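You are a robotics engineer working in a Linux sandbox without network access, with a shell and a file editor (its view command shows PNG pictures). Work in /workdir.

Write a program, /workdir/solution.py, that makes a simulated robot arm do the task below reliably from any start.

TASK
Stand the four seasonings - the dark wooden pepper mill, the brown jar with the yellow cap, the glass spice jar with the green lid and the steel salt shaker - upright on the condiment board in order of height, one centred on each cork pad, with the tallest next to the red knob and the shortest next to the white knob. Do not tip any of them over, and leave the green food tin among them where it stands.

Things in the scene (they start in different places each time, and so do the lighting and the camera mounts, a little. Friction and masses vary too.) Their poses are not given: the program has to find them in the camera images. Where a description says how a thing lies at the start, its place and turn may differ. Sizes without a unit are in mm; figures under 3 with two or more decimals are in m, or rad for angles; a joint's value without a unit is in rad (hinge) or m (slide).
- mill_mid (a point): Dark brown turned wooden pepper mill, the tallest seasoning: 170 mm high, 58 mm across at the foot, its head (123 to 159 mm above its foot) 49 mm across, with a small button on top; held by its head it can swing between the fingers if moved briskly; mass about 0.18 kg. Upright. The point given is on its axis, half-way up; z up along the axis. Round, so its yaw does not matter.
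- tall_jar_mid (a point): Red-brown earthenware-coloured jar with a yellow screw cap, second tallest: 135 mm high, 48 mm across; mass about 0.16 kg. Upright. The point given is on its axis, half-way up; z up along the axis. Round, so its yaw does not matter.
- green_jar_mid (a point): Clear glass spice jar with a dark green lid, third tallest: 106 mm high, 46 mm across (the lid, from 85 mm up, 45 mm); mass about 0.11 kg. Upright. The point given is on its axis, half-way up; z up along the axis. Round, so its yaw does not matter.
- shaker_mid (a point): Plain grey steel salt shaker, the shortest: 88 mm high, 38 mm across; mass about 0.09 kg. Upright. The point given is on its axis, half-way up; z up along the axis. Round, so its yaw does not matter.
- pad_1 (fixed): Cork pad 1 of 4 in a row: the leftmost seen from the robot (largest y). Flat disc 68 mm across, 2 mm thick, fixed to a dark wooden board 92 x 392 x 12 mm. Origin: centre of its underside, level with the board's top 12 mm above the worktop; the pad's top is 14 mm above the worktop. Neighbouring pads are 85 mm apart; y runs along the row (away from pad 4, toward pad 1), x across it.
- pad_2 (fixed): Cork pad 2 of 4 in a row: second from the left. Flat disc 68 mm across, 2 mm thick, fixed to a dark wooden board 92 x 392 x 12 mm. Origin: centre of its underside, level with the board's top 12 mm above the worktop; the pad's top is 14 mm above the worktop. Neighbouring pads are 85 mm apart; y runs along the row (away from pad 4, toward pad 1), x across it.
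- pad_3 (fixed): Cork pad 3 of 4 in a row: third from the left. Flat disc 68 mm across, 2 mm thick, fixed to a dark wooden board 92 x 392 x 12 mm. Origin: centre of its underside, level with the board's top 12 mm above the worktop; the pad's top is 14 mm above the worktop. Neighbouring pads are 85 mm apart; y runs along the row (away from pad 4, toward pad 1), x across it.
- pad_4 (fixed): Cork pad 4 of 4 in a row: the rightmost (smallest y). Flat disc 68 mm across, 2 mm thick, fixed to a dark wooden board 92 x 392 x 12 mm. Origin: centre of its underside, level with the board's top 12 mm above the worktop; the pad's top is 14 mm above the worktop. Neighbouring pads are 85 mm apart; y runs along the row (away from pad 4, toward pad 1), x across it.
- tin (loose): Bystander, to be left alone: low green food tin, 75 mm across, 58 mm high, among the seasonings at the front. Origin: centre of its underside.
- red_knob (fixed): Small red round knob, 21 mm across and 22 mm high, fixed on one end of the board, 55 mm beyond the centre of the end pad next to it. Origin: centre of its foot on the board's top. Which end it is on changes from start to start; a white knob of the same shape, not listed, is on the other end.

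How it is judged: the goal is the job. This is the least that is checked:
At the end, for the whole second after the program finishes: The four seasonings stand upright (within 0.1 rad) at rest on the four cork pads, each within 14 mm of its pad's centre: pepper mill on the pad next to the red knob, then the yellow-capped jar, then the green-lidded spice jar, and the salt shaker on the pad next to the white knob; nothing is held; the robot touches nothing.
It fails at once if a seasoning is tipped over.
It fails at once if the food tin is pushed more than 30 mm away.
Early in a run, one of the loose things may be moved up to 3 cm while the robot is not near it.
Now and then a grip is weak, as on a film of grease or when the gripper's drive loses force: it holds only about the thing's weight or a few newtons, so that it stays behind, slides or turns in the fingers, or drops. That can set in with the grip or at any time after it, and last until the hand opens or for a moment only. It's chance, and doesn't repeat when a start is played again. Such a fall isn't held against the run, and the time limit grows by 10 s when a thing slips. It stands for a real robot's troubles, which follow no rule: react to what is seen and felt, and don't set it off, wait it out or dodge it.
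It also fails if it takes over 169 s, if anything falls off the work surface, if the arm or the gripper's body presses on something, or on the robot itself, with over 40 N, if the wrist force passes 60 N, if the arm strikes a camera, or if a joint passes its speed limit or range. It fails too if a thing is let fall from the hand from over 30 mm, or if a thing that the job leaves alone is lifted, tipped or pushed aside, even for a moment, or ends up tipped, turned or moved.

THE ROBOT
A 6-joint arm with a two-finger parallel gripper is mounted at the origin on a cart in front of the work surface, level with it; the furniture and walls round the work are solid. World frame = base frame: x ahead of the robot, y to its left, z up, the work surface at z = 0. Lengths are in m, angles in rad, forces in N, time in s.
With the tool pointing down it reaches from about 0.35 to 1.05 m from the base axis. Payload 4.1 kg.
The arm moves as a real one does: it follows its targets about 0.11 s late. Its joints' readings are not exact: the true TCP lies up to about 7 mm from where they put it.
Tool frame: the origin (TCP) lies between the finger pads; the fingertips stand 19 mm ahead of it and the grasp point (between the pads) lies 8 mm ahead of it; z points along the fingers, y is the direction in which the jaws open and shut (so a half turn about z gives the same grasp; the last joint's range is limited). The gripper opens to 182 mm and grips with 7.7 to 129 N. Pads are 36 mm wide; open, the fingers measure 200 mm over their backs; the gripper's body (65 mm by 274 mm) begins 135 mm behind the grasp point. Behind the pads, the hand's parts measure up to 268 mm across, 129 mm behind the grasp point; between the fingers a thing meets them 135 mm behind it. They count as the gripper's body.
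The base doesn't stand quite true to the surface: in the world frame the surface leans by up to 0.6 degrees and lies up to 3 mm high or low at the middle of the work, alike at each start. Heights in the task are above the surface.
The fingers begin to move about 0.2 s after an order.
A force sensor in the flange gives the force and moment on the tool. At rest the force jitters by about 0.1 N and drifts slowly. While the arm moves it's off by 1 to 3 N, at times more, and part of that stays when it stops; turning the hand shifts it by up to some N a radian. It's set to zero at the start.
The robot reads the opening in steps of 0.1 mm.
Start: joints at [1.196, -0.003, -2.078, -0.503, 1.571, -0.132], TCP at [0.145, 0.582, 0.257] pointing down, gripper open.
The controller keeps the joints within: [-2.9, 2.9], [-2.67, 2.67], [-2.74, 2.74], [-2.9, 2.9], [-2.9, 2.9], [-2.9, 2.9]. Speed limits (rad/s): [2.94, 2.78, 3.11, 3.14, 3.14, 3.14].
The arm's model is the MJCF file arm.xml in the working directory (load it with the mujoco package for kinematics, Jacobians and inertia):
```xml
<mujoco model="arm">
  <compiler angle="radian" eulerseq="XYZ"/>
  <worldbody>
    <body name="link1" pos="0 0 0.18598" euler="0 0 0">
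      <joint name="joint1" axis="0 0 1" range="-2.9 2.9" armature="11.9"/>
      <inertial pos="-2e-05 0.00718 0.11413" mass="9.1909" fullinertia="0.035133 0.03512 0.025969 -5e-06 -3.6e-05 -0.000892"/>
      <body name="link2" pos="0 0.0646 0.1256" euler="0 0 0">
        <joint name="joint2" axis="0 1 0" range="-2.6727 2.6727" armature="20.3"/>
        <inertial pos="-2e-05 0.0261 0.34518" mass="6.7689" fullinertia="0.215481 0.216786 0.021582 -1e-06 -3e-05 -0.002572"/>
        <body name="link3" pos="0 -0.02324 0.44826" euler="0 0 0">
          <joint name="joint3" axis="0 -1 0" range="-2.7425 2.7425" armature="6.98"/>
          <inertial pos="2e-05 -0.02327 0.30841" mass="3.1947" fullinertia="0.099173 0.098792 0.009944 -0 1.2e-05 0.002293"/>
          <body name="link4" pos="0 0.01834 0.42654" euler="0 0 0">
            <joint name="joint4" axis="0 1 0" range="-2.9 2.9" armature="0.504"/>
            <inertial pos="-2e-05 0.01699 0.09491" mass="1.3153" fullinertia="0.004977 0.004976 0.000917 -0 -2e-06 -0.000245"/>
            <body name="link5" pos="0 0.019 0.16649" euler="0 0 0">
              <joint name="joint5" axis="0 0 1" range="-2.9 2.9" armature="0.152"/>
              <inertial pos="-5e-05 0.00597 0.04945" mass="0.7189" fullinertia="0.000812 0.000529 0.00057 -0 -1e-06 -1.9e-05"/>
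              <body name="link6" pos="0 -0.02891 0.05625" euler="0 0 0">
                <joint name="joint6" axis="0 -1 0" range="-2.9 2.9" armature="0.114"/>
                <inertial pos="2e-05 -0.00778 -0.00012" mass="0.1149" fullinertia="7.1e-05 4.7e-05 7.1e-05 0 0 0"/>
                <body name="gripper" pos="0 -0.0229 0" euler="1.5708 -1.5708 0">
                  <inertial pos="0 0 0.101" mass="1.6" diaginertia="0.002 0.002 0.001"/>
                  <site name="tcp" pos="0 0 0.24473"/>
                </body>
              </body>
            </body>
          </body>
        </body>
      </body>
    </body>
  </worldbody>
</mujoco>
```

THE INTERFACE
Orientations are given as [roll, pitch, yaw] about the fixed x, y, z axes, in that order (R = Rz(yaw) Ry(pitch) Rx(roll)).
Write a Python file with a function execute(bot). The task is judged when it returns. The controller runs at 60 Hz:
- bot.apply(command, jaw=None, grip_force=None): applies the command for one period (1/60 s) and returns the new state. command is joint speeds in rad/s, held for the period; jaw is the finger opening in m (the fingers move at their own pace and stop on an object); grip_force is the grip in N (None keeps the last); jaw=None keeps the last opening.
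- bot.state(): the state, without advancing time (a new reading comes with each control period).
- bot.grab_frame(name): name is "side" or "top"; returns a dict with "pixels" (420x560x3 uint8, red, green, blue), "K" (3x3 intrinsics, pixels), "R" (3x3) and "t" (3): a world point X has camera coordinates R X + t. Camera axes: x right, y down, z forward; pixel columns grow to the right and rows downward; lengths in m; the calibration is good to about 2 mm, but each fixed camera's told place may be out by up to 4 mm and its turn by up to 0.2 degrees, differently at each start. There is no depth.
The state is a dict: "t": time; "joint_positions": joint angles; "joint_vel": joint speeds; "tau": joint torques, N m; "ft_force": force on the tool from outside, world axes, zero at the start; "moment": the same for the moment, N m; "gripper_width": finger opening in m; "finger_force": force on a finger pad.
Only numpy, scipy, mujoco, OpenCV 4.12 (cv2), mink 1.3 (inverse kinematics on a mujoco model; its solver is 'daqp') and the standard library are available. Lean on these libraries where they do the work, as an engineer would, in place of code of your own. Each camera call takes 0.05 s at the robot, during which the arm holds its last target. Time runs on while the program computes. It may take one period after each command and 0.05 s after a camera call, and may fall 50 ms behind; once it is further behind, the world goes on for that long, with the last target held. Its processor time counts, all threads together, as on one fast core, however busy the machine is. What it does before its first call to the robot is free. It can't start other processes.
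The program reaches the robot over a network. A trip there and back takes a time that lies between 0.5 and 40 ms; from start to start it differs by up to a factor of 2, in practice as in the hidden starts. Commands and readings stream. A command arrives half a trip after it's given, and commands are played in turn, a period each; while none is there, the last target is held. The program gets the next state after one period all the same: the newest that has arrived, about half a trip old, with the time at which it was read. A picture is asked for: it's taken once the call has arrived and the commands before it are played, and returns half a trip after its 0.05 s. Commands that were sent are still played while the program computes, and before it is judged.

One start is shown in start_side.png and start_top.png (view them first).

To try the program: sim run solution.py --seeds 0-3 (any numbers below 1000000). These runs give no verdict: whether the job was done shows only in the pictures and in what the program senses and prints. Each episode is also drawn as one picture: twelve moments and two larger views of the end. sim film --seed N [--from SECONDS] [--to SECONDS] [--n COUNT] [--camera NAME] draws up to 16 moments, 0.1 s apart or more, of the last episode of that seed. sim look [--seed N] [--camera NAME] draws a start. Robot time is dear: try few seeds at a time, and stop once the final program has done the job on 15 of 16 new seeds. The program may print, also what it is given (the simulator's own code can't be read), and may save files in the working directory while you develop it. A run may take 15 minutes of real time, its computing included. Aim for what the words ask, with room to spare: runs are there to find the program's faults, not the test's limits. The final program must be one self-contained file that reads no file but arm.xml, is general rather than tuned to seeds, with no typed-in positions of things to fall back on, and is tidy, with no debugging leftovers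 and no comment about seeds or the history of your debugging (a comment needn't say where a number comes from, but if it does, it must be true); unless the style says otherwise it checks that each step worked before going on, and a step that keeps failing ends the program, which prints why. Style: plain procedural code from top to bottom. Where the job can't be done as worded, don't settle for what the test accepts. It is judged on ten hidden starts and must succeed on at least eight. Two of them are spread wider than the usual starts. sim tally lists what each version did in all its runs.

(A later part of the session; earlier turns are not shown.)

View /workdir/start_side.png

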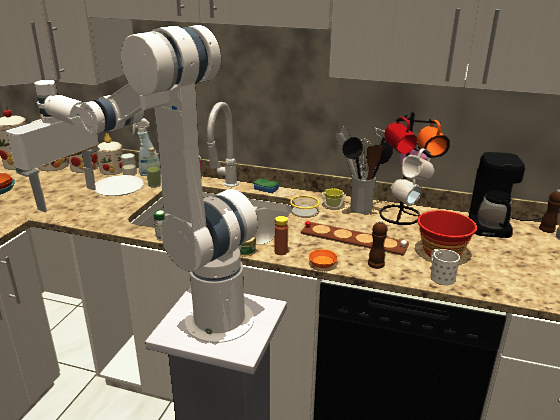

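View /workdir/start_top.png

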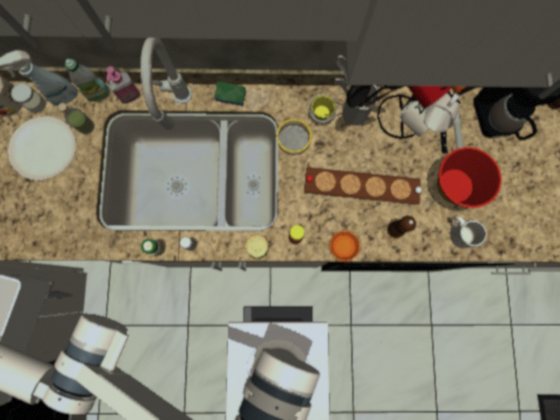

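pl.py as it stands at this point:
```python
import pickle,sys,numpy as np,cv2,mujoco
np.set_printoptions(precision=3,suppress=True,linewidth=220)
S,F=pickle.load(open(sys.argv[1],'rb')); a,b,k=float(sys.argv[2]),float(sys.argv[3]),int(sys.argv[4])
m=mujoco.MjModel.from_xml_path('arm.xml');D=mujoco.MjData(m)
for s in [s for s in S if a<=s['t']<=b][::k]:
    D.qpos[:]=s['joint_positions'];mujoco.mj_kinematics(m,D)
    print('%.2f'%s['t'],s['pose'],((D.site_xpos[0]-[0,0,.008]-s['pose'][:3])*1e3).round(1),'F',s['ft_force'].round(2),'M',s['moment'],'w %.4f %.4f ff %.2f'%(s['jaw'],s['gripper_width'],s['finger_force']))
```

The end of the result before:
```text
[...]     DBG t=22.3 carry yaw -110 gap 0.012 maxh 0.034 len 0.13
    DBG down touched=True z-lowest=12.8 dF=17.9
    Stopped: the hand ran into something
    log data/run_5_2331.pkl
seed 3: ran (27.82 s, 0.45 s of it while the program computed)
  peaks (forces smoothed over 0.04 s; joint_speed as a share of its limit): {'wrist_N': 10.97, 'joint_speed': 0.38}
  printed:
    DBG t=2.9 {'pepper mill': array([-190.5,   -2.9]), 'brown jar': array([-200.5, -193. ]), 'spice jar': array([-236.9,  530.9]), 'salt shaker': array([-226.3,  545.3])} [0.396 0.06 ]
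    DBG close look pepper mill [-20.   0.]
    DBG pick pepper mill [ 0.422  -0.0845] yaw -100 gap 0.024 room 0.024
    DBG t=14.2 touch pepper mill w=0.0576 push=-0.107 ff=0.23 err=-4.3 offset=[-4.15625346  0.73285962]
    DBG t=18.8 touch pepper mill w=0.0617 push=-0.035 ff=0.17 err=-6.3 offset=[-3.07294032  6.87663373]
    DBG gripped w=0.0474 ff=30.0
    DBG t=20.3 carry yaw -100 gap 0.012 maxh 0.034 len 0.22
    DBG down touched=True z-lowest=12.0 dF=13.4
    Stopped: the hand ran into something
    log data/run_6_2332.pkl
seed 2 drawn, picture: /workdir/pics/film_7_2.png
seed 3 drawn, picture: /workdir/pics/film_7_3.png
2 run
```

```bash
cd /workdir; python pl.py data/run_5_2331.pkl 3 30 15;python pl.py data/run_5_2331.pkl 26.3 29 3;  python pl.py data/run_6_2332.pkl 18.5 20.5 3
```

View /workdir/pics/film_7_3.png

```text
3.23 [ 0.26   0.1    0.26  -1.571] [0.3 0.5 1.2] F [-2.2  -1.3   0.13] M [ 0.067  0.028 -0.023] w 0.0900 0.0900 ff 0.00
3.48 [ 0.26   0.096  0.26  -1.587] [0.1 2.9 0.7] F [-2.02 -0.87  0.4 ] M [ 0.066  0.002 -0.024] w 0.0900 0.0900 ff 0.00
3.73 [ 0.262  0.065  0.257 -1.725] [-0.8 17.4  0.6] F [-2.86 -0.47 -0.08] M [ 0.136 -0.006 -0.02 ] w 0.0900 0.0900 ff 0.00
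3.98 [ 0.264  0.013  0.253 -1.956] [-0.6 23.1  1.7] F [-1.68  0.35 -0.28] M [ 0.053 -0.016 -0.038] w 0.0900 0.0900 ff 0.00
4.23 [ 0.267 -0.04   0.249 -2.192] [-2.9 23.7  1. ] F [-3.71 -0.14 -0.04] M [ 0.05   0.013 -0.034] w 0.0900 0.0900 ff 0.00
4.48 [ 0.269 -0.093  0.245 -2.427] [-2.5 23.8  1.7] F [-4.61  0.59  0.64] M [ 0.04  -0.026 -0.032] w 0.0900 0.0900 ff 0.00
4.73 [ 0.271 -0.146  0.241 -2.663] [-2.9 24.2  0.5] F [-2.46 -0.18  1.75] M [ 0.025 -0.034 -0.036] w 0.0900 0.0900 ff 0.00
4.98 [ 0.274 -0.199  0.237 -2.899] [-5.5 27.2 -6. ] F [-4.    0.41 -2.56] M [ 0.034 -0.03  -0.022] w 0.0900 0.0900 ff 0.00
5.23 [ 0.276 -0.252  0.233 -3.134] [-5.4 27.9 -5.7] F [-3.65  1.58 -0.72] M [ 0.003 -0.057 -0.021] w 0.0900 0.0900 ff 0.00
5.48 [ 0.279 -0.305  0.229 -3.37 ] [-5.4 28.6 -5.6] F [-4.51  2.53 -0.25] M [ 0.007 -0.049 -0.018] w 0.0900 0.0900 ff 0.00
5.73 [ 0.281 -0.358  0.225 -3.606] [-5.3 29.2 -5.5] F [-2.85  0.97  0.21] M [-0.002 -0.057 -0.001] w 0.0900 0.0900 ff 0.00
5.98 [ 0.284 -0.411  0.221 -3.842] [-5.2 29.6 -5.4] F [-2.8   2.42 -0.43] M [-0.01  -0.046  0.006] w 0.0900 0.0900 ff 0.00
6.23 [ 0.286 -0.461  0.217 -4.065] [-5.1 27.5 -5.5] F [-2.69  2.15 -0.04] M [-0.043 -0.042  0.015] w 0.0900 0.0900 ff 0.00
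6.48 [ 0.287 -0.486  0.215 -4.173] [-4.5 13.4 -7. ] F [-2.22  2.42  0.28] M [-0.137 -0.05   0.014] w 0.0900 0.0900 ff 0.00
6.73 [ 0.287 -0.487  0.215 -4.179] [-1.8  2.4 -2.1] F [-1.61  2.74 -0.38] M [-0.03  -0.046  0.004] w 0.0900 0.0900 ff 0.00
7.08 [ 0.287 -0.487  0.215 -4.179] [-0.7 -0.3  0.8] F [-2.84  2.8  -0.09] M [ 0.013 -0.035  0.02 ] w 0.0860 0.0900 ff 0.00
7.33 [ 0.289 -0.486  0.215 -4.133] [-1.9 -1.6  0.5] F [-2.89  3.21 -0.77] M [ 0.007 -0.04   0.02 ] w 0.0860 0.0863 ff 0.00
7.58 [ 0.295 -0.481  0.215 -3.912] [-7.2 -5.9  0.5] F [-2.59  2.08  0.57] M [0.001 0.004 0.002] w 0.0860 0.0860 ff 0.00
7.83 [ 0.304 -0.475  0.215 -3.617] [-7.4 -7.5  0.5] F [-3.63  0.51 -0.04] M [ 0.022 -0.034  0.01 ] w 0.0860 0.0860 ff 0.00
8.08 [ 0.312 -0.468  0.215 -3.321] [-6.9 -8.4  0.5] F [-4.14  1.92  0.57] M [ 0.028 -0.028  0.002] w 0.0860 0.0860 ff 0.00
8.33 [ 0.321 -0.462  0.215 -3.024] [-6.4 -9.1  0.5] F [-3.87  0.98  0.31] M [ 0.037 -0.037 -0.009] w 0.0860 0.0860 ff 0.00
8.58 [ 0.329 -0.455  0.215 -2.728] [-6.  -9.8  1.4] F [-3.83 -0.07 -1.31] M [ 0.045 -0.043 -0.019] w 0.0860 0.0860 ff 0.00
8.83 [ 0.338 -0.448  0.215 -2.432] [ -5.7 -10.1   1.8] F [-4.49 -0.82  0.48] M [ 0.046 -0.022 -0.02 ] w 0.0860 0.0860 ff 0.00
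9.08 [ 0.346 -0.442  0.215 -2.136] [ -5.5 -10.3   1.9] F [-3.31 -1.26 -0.42] M [ 0.049 -0.024 -0.024] w 0.0860 0.0860 ff 0.00
9.33 [ 0.355 -0.435  0.215 -1.84 ] [ -5.4 -10.2   1.9] F [-2.39 -1.28  0.01] M [ 0.044 -0.026 -0.034] w 0.0860 0.0860 ff 0.00
9.58 [ 0.364 -0.429  0.215 -1.544] [ -5.4 -10.    1.9] F [-1.84 -1.6  -0.77] M [ 0.055 -0.007 -0.034] w 0.0860 0.0860 ff 0.00
9.83 [ 0.372 -0.422  0.215 -1.247] [-5.6 -9.6  1.9] F [-1.44 -1.43 -0.57] M [ 0.042 -0.019 -0.036] w 0.0860 0.0860 ff 0.00
10.08 [ 0.381 -0.415  0.215 -0.951] [-5.9 -9.   1.9] F [-1.64 -1.73 -0.02] M [ 0.054 -0.004 -0.028] w 0.0860 0.0860 ff 0.00
10.33 [ 0.389 -0.409  0.215 -0.655] [-6.3 -8.3  1.9] F [-0.59 -1.45 -0.38] M [ 0.039 -0.005 -0.019] w 0.0860 0.0860 ff 0.00
10.58 [ 0.396 -0.403  0.215 -0.414] [-5.7 -6.5  1.4] F [ 0.23 -0.88 -0.11] M [ 0.046  0.007 -0.01 ] w 0.0860 0.0860 ff 0.00
10.83 [ 0.398 -0.402  0.215 -0.35 ] [-3.7 -4.   0.5] F [-0.78 -1.61  0.1 ] M [ 0.032  0.001 -0.018] w 0.0860 0.0860 ff 0.00
11.08 [ 0.398 -0.402  0.215 -0.349] [-1.1 -1.4  0.4] F [-0.05 -0.76  0.29] M [ 0.032  0.005 -0.012] w 0.0860 0.0860 ff 0.00
11.33 [ 0.398 -0.402  0.214 -0.349] [ 0.  -0.3  1. ] F [-0.43 -0.65  0.19] M [ 0.032 -0.01  -0.02 ] w 0.0860 0.0860 ff 0.00
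11.58 [ 0.398 -0.402  0.201 -0.349] [ 3.2 -4.3 13.8] F [ 0.33 -0.61  0.48] M [-0.015 -0.003  0.007] w 0.0860 0.0860 ff 0.00
11.83 [ 0.398 -0.402  0.179 -0.349] [ 1.3 -1.7 11.1] F [-0.   -0.71  0.18] M [ 0.054  0.023 -0.001] w 0.0860 0.0860 ff 0.00
12.08 [ 0.398 -0.402  0.156 -0.349] [ 0.6 -0.7  9.9] F [ 0.12 -0.01 -0.12] M [ 0.035  0.009 -0.01 ] w 0.0860 0.0860 ff 0.00
12.33 [ 0.398 -0.402  0.134 -0.349] [ 0.4 -0.5  9.7] F [ 0.56 -0.32  0.56] M [0.028 0.003 0.003] w 0.0860 0.0860 ff 0.00
12.58 [ 0.398 -0.402  0.112 -0.349] [ 0.4 -0.5  9.7] F [-0.12 -1.11 -0.37] M [ 0.035  0.007 -0.012] w 0.0860 0.0860 ff 0.00
12.83 [ 0.398 -0.402  0.089 -0.349] [ 0.4 -0.5  9.6] F [-0.33  0.01  1.13] M [ 0.027 -0.011 -0.004] w 0.0860 0.0860 ff 0.00
13.08 [ 0.398 -0.402  0.068 -0.349] [ 0.4 -0.4  8.5] F [-0.01 -0.48  0.21] M [ 0.017 -0.009 -0.   ] w 0.0860 0.0860 ff 0.00
13.33 [ 0.398 -0.402  0.062 -0.349] [-0.1  0.2  0.2] F [-0.01 -0.5  -0.44] M [ 0.027  0.006 -0.001] w 0.0860 0.0860 ff 0.00
13.58 [ 0.398 -0.402  0.062 -0.349] [ 0.3 -0.4  0.2] F [-0.48 -0.73  0.22] M [ 0.038  0.004 -0.012] w 0.0860 0.0860 ff 0.00
13.83 [ 0.398 -0.402  0.062 -0.349] [ 0.3 -0.4  0.2] F [-0.4  -0.52  0.41] M [ 0.018  0.    -0.001] w 0.0860 0.0860 ff 0.00
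14.08 [ 0.398 -0.402  0.062 -0.349] [ 0.3 -0.4  0.2] F [-0.44 -0.57  0.19] M [ 0.029 -0.002 -0.013] w 0.0860 0.0860 ff 0.00
14.33 [ 0.398 -0.402  0.062 -0.349] [ 0.3 -0.4  0.2] F [-0.38 -0.44  0.35] M [ 0.03   0.002 -0.017] w 0.0852 0.0860 ff 0.00
14.58 [ 0.398 -0.402  0.062 -0.349] [ 0.3 -0.4  0.2] F [-0.34 -0.58  0.05] M [ 0.026 -0.001 -0.012] w 0.0789 0.0847 ff 0.00
14.83 [ 0.398 -0.402  0.062 -0.349] [ 0.3 -0.4  0.2] F [-0.35 -0.57  0.16] M [ 0.033 -0.004 -0.006] w 0.0727 0.0787 ff 0.00
15.08 [ 0.398 -0.402  0.062 -0.349] [ 0.3 -0.4  0.2] F [-0.49 -0.56  0.16] M [ 0.025 -0.004 -0.013] w 0.0664 0.0724 ff 0.00
15.33 [ 0.398 -0.402  0.062 -0.349] [ 0.3 -0.4  0.2] F [-0.49 -0.42  0.24] M [ 0.023  0.004 -0.01 ] w 0.0602 0.0662 ff 0.00
15.58 [ 0.398 -0.402  0.062 -0.349] [ 0.3 -0.4  0.2] F [-0.32 -0.47  0.25] M [ 0.025 -0.    -0.008] w 0.0539 0.0599 ff 0.00
15.83 [ 0.398 -0.402  0.062 -0.349] [ 0.3 -0.4  0.2] F [-0.29 -0.53  0.32] M [ 0.023 -0.006 -0.014] w 0.0477 0.0536 ff 0.00
16.08 [ 0.398 -0.402  0.062 -0.349] [ 0.3 -0.4  0.2] F [-0.48 -0.4   0.33] M [ 0.023 -0.006 -0.005] w 0.0414 0.0474 ff 0.00
16.33 [ 0.397 -0.402  0.062 -0.349] [ 1.3 -0.7  0.2] F [-0.52 -0.15  0.29] M [ 0.051  0.061 -0.004] w 0.0469 0.0412 ff 0.13
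16.58 [ 0.395 -0.401  0.062 -0.349] [1.6 1.1 0.1] F [-0.26 -0.1   0.21] M [0.045 0.01  0.001] w 0.0860 0.0468 ff 0.00
16.83 [ 0.395 -0.401  0.062 -0.349] [1.6 1.1 0.4] F [ 0.06 -0.52  0.05] M [ 0.037  0.019 -0.008] w 0.0860 0.0662 ff 0.00
17.08 [ 0.395 -0.401  0.062 -0.351] [1.6 1.1 0.4] F [-0.1  -0.43  0.01] M [ 0.029 -0.004 -0.012] w 0.0860 0.0859 ff 0.00
17.33 [ 0.395 -0.401  0.062 -0.483] [1.  0.5 0.4] F [-0.34 -0.02  0.39] M [ 0.012 -0.008  0.015] w 0.0860 0.0860 ff 0.00
17.58 [ 0.395 -0.401  0.062 -0.777] [0.7 0.2 0.4] F [ 0.4  -1.27  0.31] M [ 0.032  0.018 -0.022] w 0.0860 0.0860 ff 0.00
17.83 [ 0.395 -0.401  0.062 -1.075] [0.7 0.2 0.4] F [-0.44 -0.97  0.09] M [ 0.044  0.011 -0.025] w 0.0860 0.0860 ff 0.00
18.08 [ 0.395 -0.401  0.062 -1.373] [0.7 0.2 0.4] F [-1.5  -1.06  0.43] M [ 0.031  0.005 -0.027] w 0.0860 0.0860 ff 0.00
18.33 [ 0.395 -0.401  0.062 -1.671] [0.7 0.2 0.4] F [-1.4  -1.45 -0.22] M [ 0.041 -0.002 -0.038] w 0.0860 0.0860 ff 0.00
18.58 [ 0.395 -0.401  0.062 -1.898] [0.7 0.2 0.4] F [-2.8  -0.46 -0.17] M [ 0.05  -0.014 -0.053] w 0.0860 0.0860 ff 0.00
18.83 [ 0.395 -0.401  0.062 -1.92 ] [0.7 0.2 0.4] F [-2.51 -0.64  0.15] M [ 0.041 -0.009 -0.047] w 0.0860 0.0860 ff 0.00
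19.08 [ 0.395 -0.401  0.062 -1.92 ] [0.7 0.2 0.4] F [-2.33 -0.1   0.01] M [ 0.095 -0.07  -0.038] w 0.0860 0.0860 ff 0.00
19.33 [ 0.395 -0.401  0.062 -1.92 ] [-0.1 -0.6  0.4] F [-2.56 -0.63  0.  ] M [ 0.038 -0.008 -0.041] w 0.0814 0.0860 ff 0.00
19.58 [ 0.395 -0.401  0.062 -1.92 ] [-0.1 -0.6  0.4] F [-2.66 -0.42  0.02] M [ 0.04  -0.01  -0.028] w 0.0752 0.0812 ff 0.00
19.83 [ 0.395 -0.401  0.062 -1.92 ] [-0.1 -0.6  0.4] F [-2.66 -0.55 -0.07] M [ 0.044 -0.016 -0.027] w 0.0689 0.0749 ff 0.00
20.08 [ 0.395 -0.401  0.062 -1.92 ] [-0.1 -0.6  0.4] F [-2.51 -0.47 -0.08] M [ 0.039 -0.014 -0.034] w 0.0627 0.0686 ff 0.00
20.33 [ 0.395 -0.401  0.062 -1.92 ] [-0.1 -0.6  0.4] F [-2.49 -0.61 -0.01] M [ 0.039 -0.015 -0.032] w 0.0564 0.0625 ff 0.00
20.58 [ 0.395 -0.401  0.062 -1.92 ] [-0.1 -0.6  0.4] F [-2.57 -0.6  -0.1 ] M [ 0.037 -0.012 -0.032] w 0.0502 0.0562 ff 0.00
20.83 [ 0.395 -0.401  0.062 -1.92 ] [-0.1 -0.6  0.4] F [-2.55 -0.64 -0.26] M [ 0.055 -0.017 -0.036] w 0.0439 0.0499 ff 0.00
21.08 [ 0.395 -0.401  0.062 -1.92 ] [-0.1 -0.6  0.4] F [-2.39 -0.22 -0.11] M [ 0.106 -0.033 -0.026] w 0.0460 0.0436 ff 0.13
21.33 [ 0.396 -0.398  0.062 -1.92 ] [-0.8 -3.9  0.9] F [-2.75 -0.52 -0.02] M [ 0.045 -0.01  -0.035] w 0.0460 0.0439 ff 0.00
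21.58 [ 0.396 -0.398  0.062 -1.92 ] [-0.6 -4.3  1.9] F [-2.63 -1.44  0.39] M [-0.008 -0.056 -0.031] w 0.0380 0.0461 ff 0.00
21.83 [ 0.396 -0.398  0.062 -1.92 ] [-1.4 -2.6  0.8] F [-3.14 -1.99  0.25] M [-0.053  0.128 -0.032] w 0.0280 0.0376 ff 9.87
22.08 [ 0.396 -0.398  0.062 -1.92 ] [ 0.2 -1.   0.8] F [-2.71 -1.87  0.19] M [-0.023  0.059 -0.03 ] w 0.0000 0.0372 ff 30.00
22.33 [ 0.396 -0.398  0.062 -1.92 ] [ 0.5 -0.7  0.8] F [-3.02 -1.45  0.57] M [-0.034  0.065 -0.029] w 0.0000 0.0372 ff 30.00
22.58 [ 0.396 -0.398  0.067 -1.92 ] [ 0.8 -1.1 -2.6] F [-2.86 -2.03 -2.29] M [ 0.074  0.014 -0.035] w 0.0000 0.0372 ff 29.99
22.83 [ 0.396 -0.398  0.08  -1.92 ] [-1.3  1.8 -6.1] F [-3.73 -0.96 -1.78] M [ 0.059 -0.013 -0.044] w 0.0000 0.0372 ff 29.99
23.08 [ 0.396 -0.398  0.082 -1.92 ] [-0.5  0.7  0.2] F [-2.89 -1.06 -1.  ] M [ 0.022 -0.027 -0.033] w 0.0000 0.0372 ff 29.99
23.33 [ 0.399 -0.398  0.082 -1.92 ] [-2.8 -0.5  1.3] F [-3.42 -0.59 -1.33] M [ 0.064  0.045 -0.044] w 0.0000 0.0372 ff 29.99
23.58 [ 0.423 -0.398  0.086 -1.92 ] [-11.3  -0.8  -1. ] F [-3.46 -1.51 -1.17] M [ 0.058  0.051 -0.04 ] w 0.0000 0.0372 ff 29.99
23.83 [ 0.453 -0.404  0.095 -1.92 ] [-11.4   2.9  -1.5] F [-2.88 -0.93 -0.59] M [ 0.096 -0.012 -0.032] w 0.0000 0.0372 ff 29.99
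24.08 [ 0.483 -0.419  0.096 -1.92 ] [-11.2   6.5   1.7] F [-3.28 -0.88 -1.23] M [ 0.06  -0.013 -0.045] w 0.0000 0.0372 ff 29.99
24.33 [ 0.507 -0.435  0.096 -1.92 ] [-6.7  5.9  1.1] F [-3.03 -1.51 -0.53] M [ 0.018 -0.062 -0.038] w 0.0000 0.0372 ff 29.99
24.58 [ 0.512 -0.439  0.096 -1.92 ] [ 0.3 -0.1  0.7] F [-2.59 -1.55 -0.92] M [ 0.007 -0.052 -0.042] w 0.0000 0.0372 ff 29.99
24.83 [ 0.512 -0.439  0.096 -1.92 ] [ 0.4 -0.2  0.6] F [-2.97 -1.15 -0.84] M [ 0.045 -0.006 -0.036] w 0.0000 0.0372 ff 29.99
25.08 [ 0.512 -0.439  0.096 -1.92 ] [ 0.4 -0.2  0.7] F [-2.81 -1.14 -0.85] M [ 0.042 -0.014 -0.03 ] w 0.0000 0.0372 ff 29.99
25.33 [ 0.512 -0.439  0.093 -1.92 ] [0.1 0.2 2.4] F [-3.07 -1.36 -1.35] M [ 0.036 -0.012 -0.026] w 0.0000 0.0372 ff 29.99
25.58 [ 0.512 -0.439  0.089 -1.92 ] [ 1.  -0.8  2.8] F [-2.82 -1.   -0.61] M [ 0.046  0.001 -0.038] w 0.0000 0.0372 ff 29.99
25.83 [ 0.512 -0.439  0.085 -1.92 ] [ 2.2 -2.1  4.2] F [-2.83 -0.96 -0.84] M [ 0.049 -0.001 -0.037] w 0.0000 0.0372 ff 29.99
26.08 [ 0.512 -0.439  0.081 -1.92 ] [ 1.3 -1.1  3.1] F [-3.03 -1.44 -0.96] M [ 0.061 -0.001 -0.025] w 0.0000 0.0372 ff 29.99
26.33 [ 0.512 -0.439  0.078 -1.92 ] [ 0.7 -0.5  2.4] F [-3.44 -0.96 -0.98] M [ 0.052 -0.016 -0.037] w 0.0000 0.0372 ff 29.99
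26.58 [ 0.512 -0.439  0.074 -1.92 ] [ 0.6 -0.4  2.3] F [-3.24 -1.93 -1.36] M [ 0.061 -0.    -0.036] w 0.0000 0.0372 ff 29.99
26.83 [ 0.512 -0.439  0.075 -1.92 ] [ 1.4 -1.1  0.7] F [-4.84  4.48 17.08] M [2.006 0.379 0.021] w 0.0000 0.0372 ff 30.11
27.08 [ 0.512 -0.439  0.075 -1.92 ] [ 1.4 -1.1  0.7] F [-5.07  4.54 17.09] M [1.999 0.376 0.028] w 0.0620 0.0372 ff 30.11
27.33 [ 0.512 -0.439  0.075 -1.92 ] [ 1.2 -1.   0.5] F [-3.79 -0.65 -1.01] M [ 0.129  0.015 -0.031] w 0.0620 0.0527 ff 0.00
27.58 [ 0.512 -0.439  0.075 -1.92 ] [ 1.2 -1.   0.6] F [-3.22 -1.46  0.14] M [ 0.038 -0.032 -0.031] w 0.0620 0.0620 ff 0.00
27.83 [ 0.512 -0.439  0.075 -1.92 ] [ 0.6 -0.4 -0.1] F [-3.11 -1.26  0.2 ] M [ 0.045 -0.006 -0.029] w 0.0620 0.0620 ff 0.00
26.30 [ 0.512 -0.439  0.078 -1.92 ] [ 0.7 -0.5  2.4] F [-3.36 -1.34 -1.42] M [ 0.052 -0.012 -0.032] w 0.0000 0.0372 ff 29.99
26.35 [ 0.512 -0.439  0.078 -1.92 ] [ 0.7 -0.5  2.4] F [-3.05 -1.1  -1.13] M [ 0.046 -0.006 -0.036] w 0.0000 0.0372 ff 29.99
26.40 [ 0.512 -0.439  0.077 -1.92 ] [ 0.7 -0.4  2.3] F [-3.32 -1.02 -1.15] M [ 0.064 -0.011 -0.04 ] w 0.0000 0.0372 ff 29.99
26.45 [ 0.512 -0.439  0.076 -1.92 ] [ 0.6 -0.4  2.3] F [-2.94 -1.28 -1.21] M [ 0.052 -0.003 -0.028] w 0.0000 0.0372 ff 29.99
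26.50 [ 0.512 -0.439  0.075 -1.92 ] [ 0.6 -0.4  2.3] F [-3.12 -1.08 -1.14] M [ 0.047 -0.008 -0.031] w 0.0000 0.0372 ff 29.99
26.55 [ 0.512 -0.439  0.075 -1.92 ] [ 0.6 -0.4  2.3] F [-3.23 -1.94 -1.49] M [ 0.061 -0.022 -0.031] w 0.0000 0.0372 ff 29.99
26.60 [ 0.512 -0.439  0.074 -1.92 ] [ 0.6 -0.4  2.2] F [-3.33 -1.59 -1.12] M [ 0.066 -0.007 -0.03 ] w 0.0000 0.0372 ff 29.99
26.65 [ 0.512 -0.439  0.073 -1.92 ] [ 0.8 -0.5  2.3] F [-3.99  0.94  9.75] M [ 0.861  0.146 -0.02 ] w 0.0000 0.0372 ff 30.04
26.70 [ 0.512 -0.439  0.074 -1.92 ] [ 1.2 -0.9  1.8] F [-5.36  3.55 15.56] M [1.689 0.404 0.013] w 0.0000 0.0372 ff 30.09
26.75 [ 0.512 -0.439  0.075 -1.92 ] [ 1.4 -1.1  0.7] F [-5.05  4.39 16.97] M [2.003 0.383 0.018] w 0.0000 0.0372 ff 30.11
26.80 [ 0.512 -0.439  0.075 -1.92 ] [ 1.4 -1.1  0.7] F [-5.04  4.63 16.98] M [1.996 0.368 0.024] w 0.0000 0.0372 ff 30.11
26.85 [ 0.512 -0.439  0.075 -1.92 ] [ 1.4 -1.1  0.7] F [-4.78  4.46 17.13] M [1.996 0.378 0.018] w 0.0000 0.0372 ff 30.11
26.90 [ 0.512 -0.439  0.075 -1.92 ] [ 1.4 -1.1  0.7] F [-5.09  4.55 17.12] M [2.003 0.371 0.028] w 0.0000 0.0372 ff 30.11
26.95 [ 0.512 -0.439  0.075 -1.92 ] [ 1.4 -1.1  0.7] F [-5.14  4.53 17.1 ] M [2.005 0.365 0.024] w 0.0000 0.0372 ff 30.11
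27.00 [ 0.512 -0.439  0.075 -1.92 ] [ 1.4 -1.1  0.7] F [-5.11  4.44 16.95] M [2.006 0.369 0.026] w 0.0000 0.0372 ff 30.11
27.05 [ 0.512 -0.439  0.075 -1.92 ] [ 1.4 -1.1  0.7] F [-5.06  4.51 17.09] M [2.01  0.378 0.015] w 0.0620 0.0372 ff 30.11
27.10 [ 0.512 -0.439  0.075 -1.92 ] [ 1.4 -1.1  0.7] F [-4.95  4.62 17.18] M [2.012 0.372 0.025] w 0.0620 0.0372 ff 30.11
27.15 [ 0.512 -0.439  0.075 -1.92 ] [ 1.4 -1.1  0.7] F [-5.08  4.45 16.93] M [2.005 0.368 0.025] w 0.0620 0.0372 ff 30.11
27.20 [ 0.512 -0.439  0.075 -1.92 ] [ 1.4 -1.1  0.7] F [-5.29  4.44 17.01] M [2.006 0.368 0.022] w 0.0620 0.0372 ff 30.11
27.25 [ 0.512 -0.439  0.075 -1.92 ] [ 1.3 -1.1  0.7] F [-2.72 -2.89  2.17] M [-0.145 -0.05  -0.038] w 0.0620 0.0383 ff 0.04
27.30 [ 0.512 -0.439  0.075 -1.92 ] [ 1.3 -1.1  0.7] F [-2.72 -2.06  2.72] M [-0.052 -0.091 -0.039] w 0.0620 0.0457 ff 0.00
27.35 [ 0.512 -0.439  0.075 -1.92 ] [ 1.2 -1.1  0.6] F [-3.11 -1.5   0.95] M [-0.014 -0.059 -0.04 ] w 0.0620 0.0554 ff 0.00
27.40 [ 0.512 -0.439  0.075 -1.92 ] [ 1.2 -1.   0.6] F [-3.42 -1.34  0.55] M [ 0.028 -0.01  -0.037] w 0.0620 0.0596 ff 0.00
27.45 [ 0.512 -0.439  0.075 -1.92 ] [ 1.2 -1.   0.5] F [-3.52 -1.36 -0.06] M [ 0.047 -0.    -0.034] w 0.0620 0.0612 ff 0.00
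27.50 [ 0.512 -0.439  0.075 -1.92 ] [ 1.2 -1.   0.5] F [-3.37 -1.33 -0.13] M [ 0.057  0.008 -0.038] w 0.0620 0.0617 ff 0.00
27.55 [ 0.512 -0.439  0.075 -1.92 ] [ 1.2 -1.   0.5] F [-3.5  -1.45  0.15] M [ 0.062 -0.004 -0.036] w 0.0620 0.0620 ff 0.00
27.60 [ 0.512 -0.439  0.075 -1.92 ] [ 1.2 -1.   0.6] F [-3.35 -1.51  0.17] M [ 0.065 -0.01  -0.039] w 0.0620 0.0620 ff 0.00
27.65 [ 0.512 -0.439  0.075 -1.92 ] [ 1.2 -1.   0.6] F [-3.22 -1.51  0.58] M [ 0.042 -0.017 -0.037] w 0.0620 0.0620 ff 0.00
27.70 [ 0.512 -0.439  0.075 -1.92 ] [ 0.9 -0.7  0.2] F [-3.15 -1.   -0.24] M [ 0.071  0.002 -0.034] w 0.0620 0.0620 ff 0.00
27.75 [ 0.512 -0.439  0.075 -1.92 ] [ 0.7 -0.5  0. ] F [-2.94 -0.69 -0.01] M [ 0.056 -0.014 -0.031] w 0.0620 0.0620 ff 0.00
27.80 [ 0.512 -0.439  0.075 -1.92 ] [ 0.7 -0.4 -0.1] F [-2.73 -1.06  0.1 ] M [ 0.04  -0.02  -0.043] w 0.0620 0.0620 ff 0.00
27.85 [ 0.512 -0.439  0.075 -1.92 ] [ 0.6 -0.3 -0.2] F [-3.1  -1.31  0.17] M [ 0.038 -0.006 -0.034] w 0.0620 0.0620 ff 0.00
18.50 [ 0.418 -0.084  0.138 -1.745] [-0.5  0.  -0.3] F [ 0.21 -2.73 -0.5 ] M [ 0.007  0.006 -0.024] w 0.0633 0.0692 ff 0.00
18.55 [ 0.418 -0.084  0.138 -1.745] [-0.5  0.  -0.3] F [ 0.3  -2.79 -0.66] M [ 0.003  0.02  -0.013] w 0.0620 0.0680 ff 0.00
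18.60 [ 0.418 -0.084  0.138 -1.745] [-0.5  0.  -0.3] F [ 0.25 -2.76 -0.52] M [-0.021  0.007 -0.024] w 0.0608 0.0667 ff 0.00
18.65 [ 0.418 -0.084  0.138 -1.745] [-0.5  0.  -0.3] F [ 0.41 -2.85 -0.51] M [-0.003  0.018 -0.021] w 0.0595 0.0655 ff 0.00
18.70 [ 0.418 -0.084  0.138 -1.745] [-0.5  0.  -0.3] F [ 0.23 -2.71 -0.54] M [-0.001  0.012 -0.017] w 0.0583 0.0643 ff 0.00
18.75 [ 0.418 -0.084  0.138 -1.745] [-0.5  0.  -0.3] F [ 0.36 -2.89 -0.51] M [-0.011  0.017 -0.014] w 0.0570 0.0630 ff 0.00
18.80 [ 0.418 -0.084  0.138 -1.745] [-0.5  0.  -0.3] F [ 0.27 -2.41 -0.41] M [ 0.079 -0.013 -0.022] w 0.0558 0.0617 ff 0.17
18.85 [ 0.418 -0.084  0.138 -1.745] [-0.5  0.  -0.3] F [ 0.44 -2.29  0.03] M [ 0.153 -0.018 -0.021] w 0.0637 0.0605 ff 0.28
18.90 [ 0.418 -0.084  0.138 -1.745] [-0.5 -0.2 -0.3] F [ 0.53 -2.25  0.25] M [ 0.156 -0.028 -0.007] w 0.0637 0.0593 ff 0.28
18.95 [ 0.418 -0.083  0.138 -1.745] [-0.7 -1.2 -0.3] F [ 0.35 -2.15 -0.04] M [ 0.151 -0.023 -0.012] w 0.0637 0.0580 ff 0.28
19.00 [ 0.418 -0.081  0.138 -1.745] [-1.  -3.1 -0.3] F [ 0.49 -2.23 -0.03] M [ 0.149 -0.02  -0.02 ] w 0.0637 0.0567 ff 0.28
19.05 [ 0.419 -0.079  0.138 -1.745] [-1.4 -5.  -0.3] F [ 0.29 -2.43 -0.8 ] M [ 0.062  0.016 -0.016] w 0.0637 0.0607 ff 0.17
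19.10 [ 0.419 -0.078  0.138 -1.745] [-1.5 -6.  -0.3] F [ 0.24 -3.59 -0.4 ] M [-0.115  0.029 -0.027] w 0.0637 0.0626 ff 0.00
19.15 [ 0.419 -0.078  0.138 -1.745] [-1.5 -5.6 -0.3] F [ 0.15 -2.91 -0.66] M [-0.031  0.017 -0.015] w 0.0637 0.0634 ff 0.00
19.20 [ 0.419 -0.078  0.138 -1.745] [-1.3 -4.5 -0.3] F [ 0.35 -2.88 -0.73] M [-0.004  0.008 -0.021] w 0.0630 0.0636 ff 0.00
19.25 [ 0.419 -0.078  0.138 -1.745] [-1.1 -3.5 -0.3] F [-0.06 -2.88  0.17] M [ 0.004  0.001 -0.016] w 0.0610 0.0636 ff 0.00
19.30 [ 0.419 -0.078  0.138 -1.745] [-0.9 -2.7 -0.3] F [ 0.34 -2.52 -0.19] M [ 0.003  0.01  -0.02 ] w 0.0590 0.0637 ff 0.00
19.35 [ 0.419 -0.078  0.138 -1.745] [-0.8 -2.  -0.3] F [-0.17 -2.85 -0.11] M [ 0.004  0.007 -0.028] w 0.0570 0.0637 ff 0.00
19.40 [ 0.419 -0.078  0.138 -1.745] [-0.6 -1.5 -0.2] F [ 0.12 -3.29 -0.48] M [-0.     0.012 -0.024] w 0.0550 0.0635 ff 0.00
19.45 [ 0.419 -0.078  0.138 -1.745] [-0.5 -1.1 -0.1] F [-0.04 -2.81 -0.32] M [ 0.004  0.018 -0.019] w 0.0530 0.0622 ff 0.00
19.50 [ 0.419 -0.078  0.138 -1.745] [-0.4 -0.8  0.1] F [ 0.13 -3.21 -0.79] M [ 0.001  0.013 -0.023] w 0.0510 0.0605 ff 0.00
19.55 [ 0.419 -0.078  0.138 -1.745] [-0.3 -0.5  0.1] F [ 0.41 -2.94 -0.68] M [-0.009  0.008 -0.03 ] w 0.0490 0.0586 ff 0.00
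19.60 [ 0.419 -0.078  0.138 -1.745] [-0.3 -0.3  0.1] F [-0.01 -3.12 -0.73] M [-0.003  0.013 -0.03 ] w 0.0470 0.0566 ff 0.00
19.65 [ 0.419 -0.078  0.138 -1.745] [-0.2 -0.2  0.1] F [ 0.34 -3.04 -0.46] M [-0.007  0.018 -0.019] w 0.0450 0.0547 ff 0.00
19.70 [ 0.419 -0.078  0.138 -1.745] [-0.2 -0.1  0.1] F [ 0.41 -2.79 -0.44] M [-0.003  0.017 -0.015] w 0.0430 0.0526 ff 0.00
19.75 [ 0.419 -0.078  0.138 -1.745] [-0.2  0.   0.1] F [ 0.19 -2.8  -0.4 ] M [-0.007  0.007 -0.017] w 0.0410 0.0506 ff 0.00
19.80 [ 0.419 -0.078  0.138 -1.745] [-0.2  0.   0.1] F [ 0.11 -3.32 -0.58] M [-0.095  0.032 -0.02 ] w 0.0390 0.0486 ff 2.08
19.85 [ 0.419 -0.078  0.138 -1.745] [-0.2  0.1  0.1] F [ 0.37 -2.94 -0.48] M [ 0.057  0.005 -0.024] w 0.0370 0.0475 ff 30.04
19.90 [ 0.419 -0.078  0.138 -1.745] [-0.2  0.1  0.1] F [ 0.11 -2.78 -0.25] M [ 0.024  0.005 -0.02 ] w 0.0000 0.0474 ff 30.00
19.95 [ 0.419 -0.078  0.138 -1.745] [-0.2  0.1  0.1] F [ 0.32 -2.82 -0.38] M [ 0.005  0.005 -0.02 ] w 0.0000 0.0474 ff 30.00
20.00 [ 0.419 -0.078  0.138 -1.745] [-0.2  0.1  0.1] F [ 0.13 -2.65 -0.1 ] M [ 0.     0.008 -0.029] w 0.0000 0.0474 ff 30.00
20.05 [ 0.419 -0.078  0.138 -1.745] [-0.2  0.1  0.1] F [ 0.35 -2.89 -0.3 ] M [ 0.     0.015 -0.025] w 0.0000 0.0474 ff 30.00
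20.10 [ 0.419 -0.078  0.138 -1.745] [-0.2  0.1  0.1] F [ 0.39 -2.87 -0.39] M [ 0.004  0.005 -0.018] w 0.0000 0.0474 ff 30.00
20.15 [ 0.419 -0.078  0.138 -1.745] [-0.2  0.1  0.1] F [ 0.14 -2.89 -0.39] M [ 0.005  0.012 -0.031] w 0.0000 0.0474 ff 30.00
20.20 [ 0.419 -0.078  0.138 -1.745] [-0.2  0.1  0.1] F [ 0.33 -2.71 -0.39] M [-0.001  0.006 -0.018] w 0.0000 0.0474 ff 30.00
20.25 [ 0.419 -0.078  0.138 -1.745] [-0.2  0.1  0.1] F [ 0.3  -2.77 -0.48] M [-0.001  0.016 -0.022] w 0.0000 0.0474 ff 30.00
20.30 [ 0.419 -0.078  0.138 -1.745] [-0.2  0.1  0.1] F [ 0.26 -2.72 -0.25] M [ 0.003  0.006 -0.027] w 0.0000 0.0474 ff 30.00
20.35 [ 0.419 -0.078  0.138 -1.745] [-0.2  0.1  0.1] F [ 0.02 -2.7  -0.42] M [ 0.005  0.    -0.025] w 0.0000 0.0474 ff 30.00
20.40 [ 0.419 -0.078  0.138 -1.745] [-0.2  0.1 -0.1] F [ 0.27 -2.67 -0.4 ] M [ 0.001  0.018 -0.03 ] w 0.0000 0.0474 ff 30.00
20.45 [ 0.419 -0.078  0.139 -1.745] [-0.2  0.1 -0.8] F [ 0.25 -3.07 -1.33] M [ 0.01  -0.008 -0.02 ] w 0.0000 0.0474 ff 30.00
20.50 [ 0.419 -0.078  0.14  -1.745] [-0.1  0.1 -2. ] F [ 0.34 -2.67 -2.76] M [ 0.008  0.015 -0.023] w 0.0000 0.0474 ff 30.00
```

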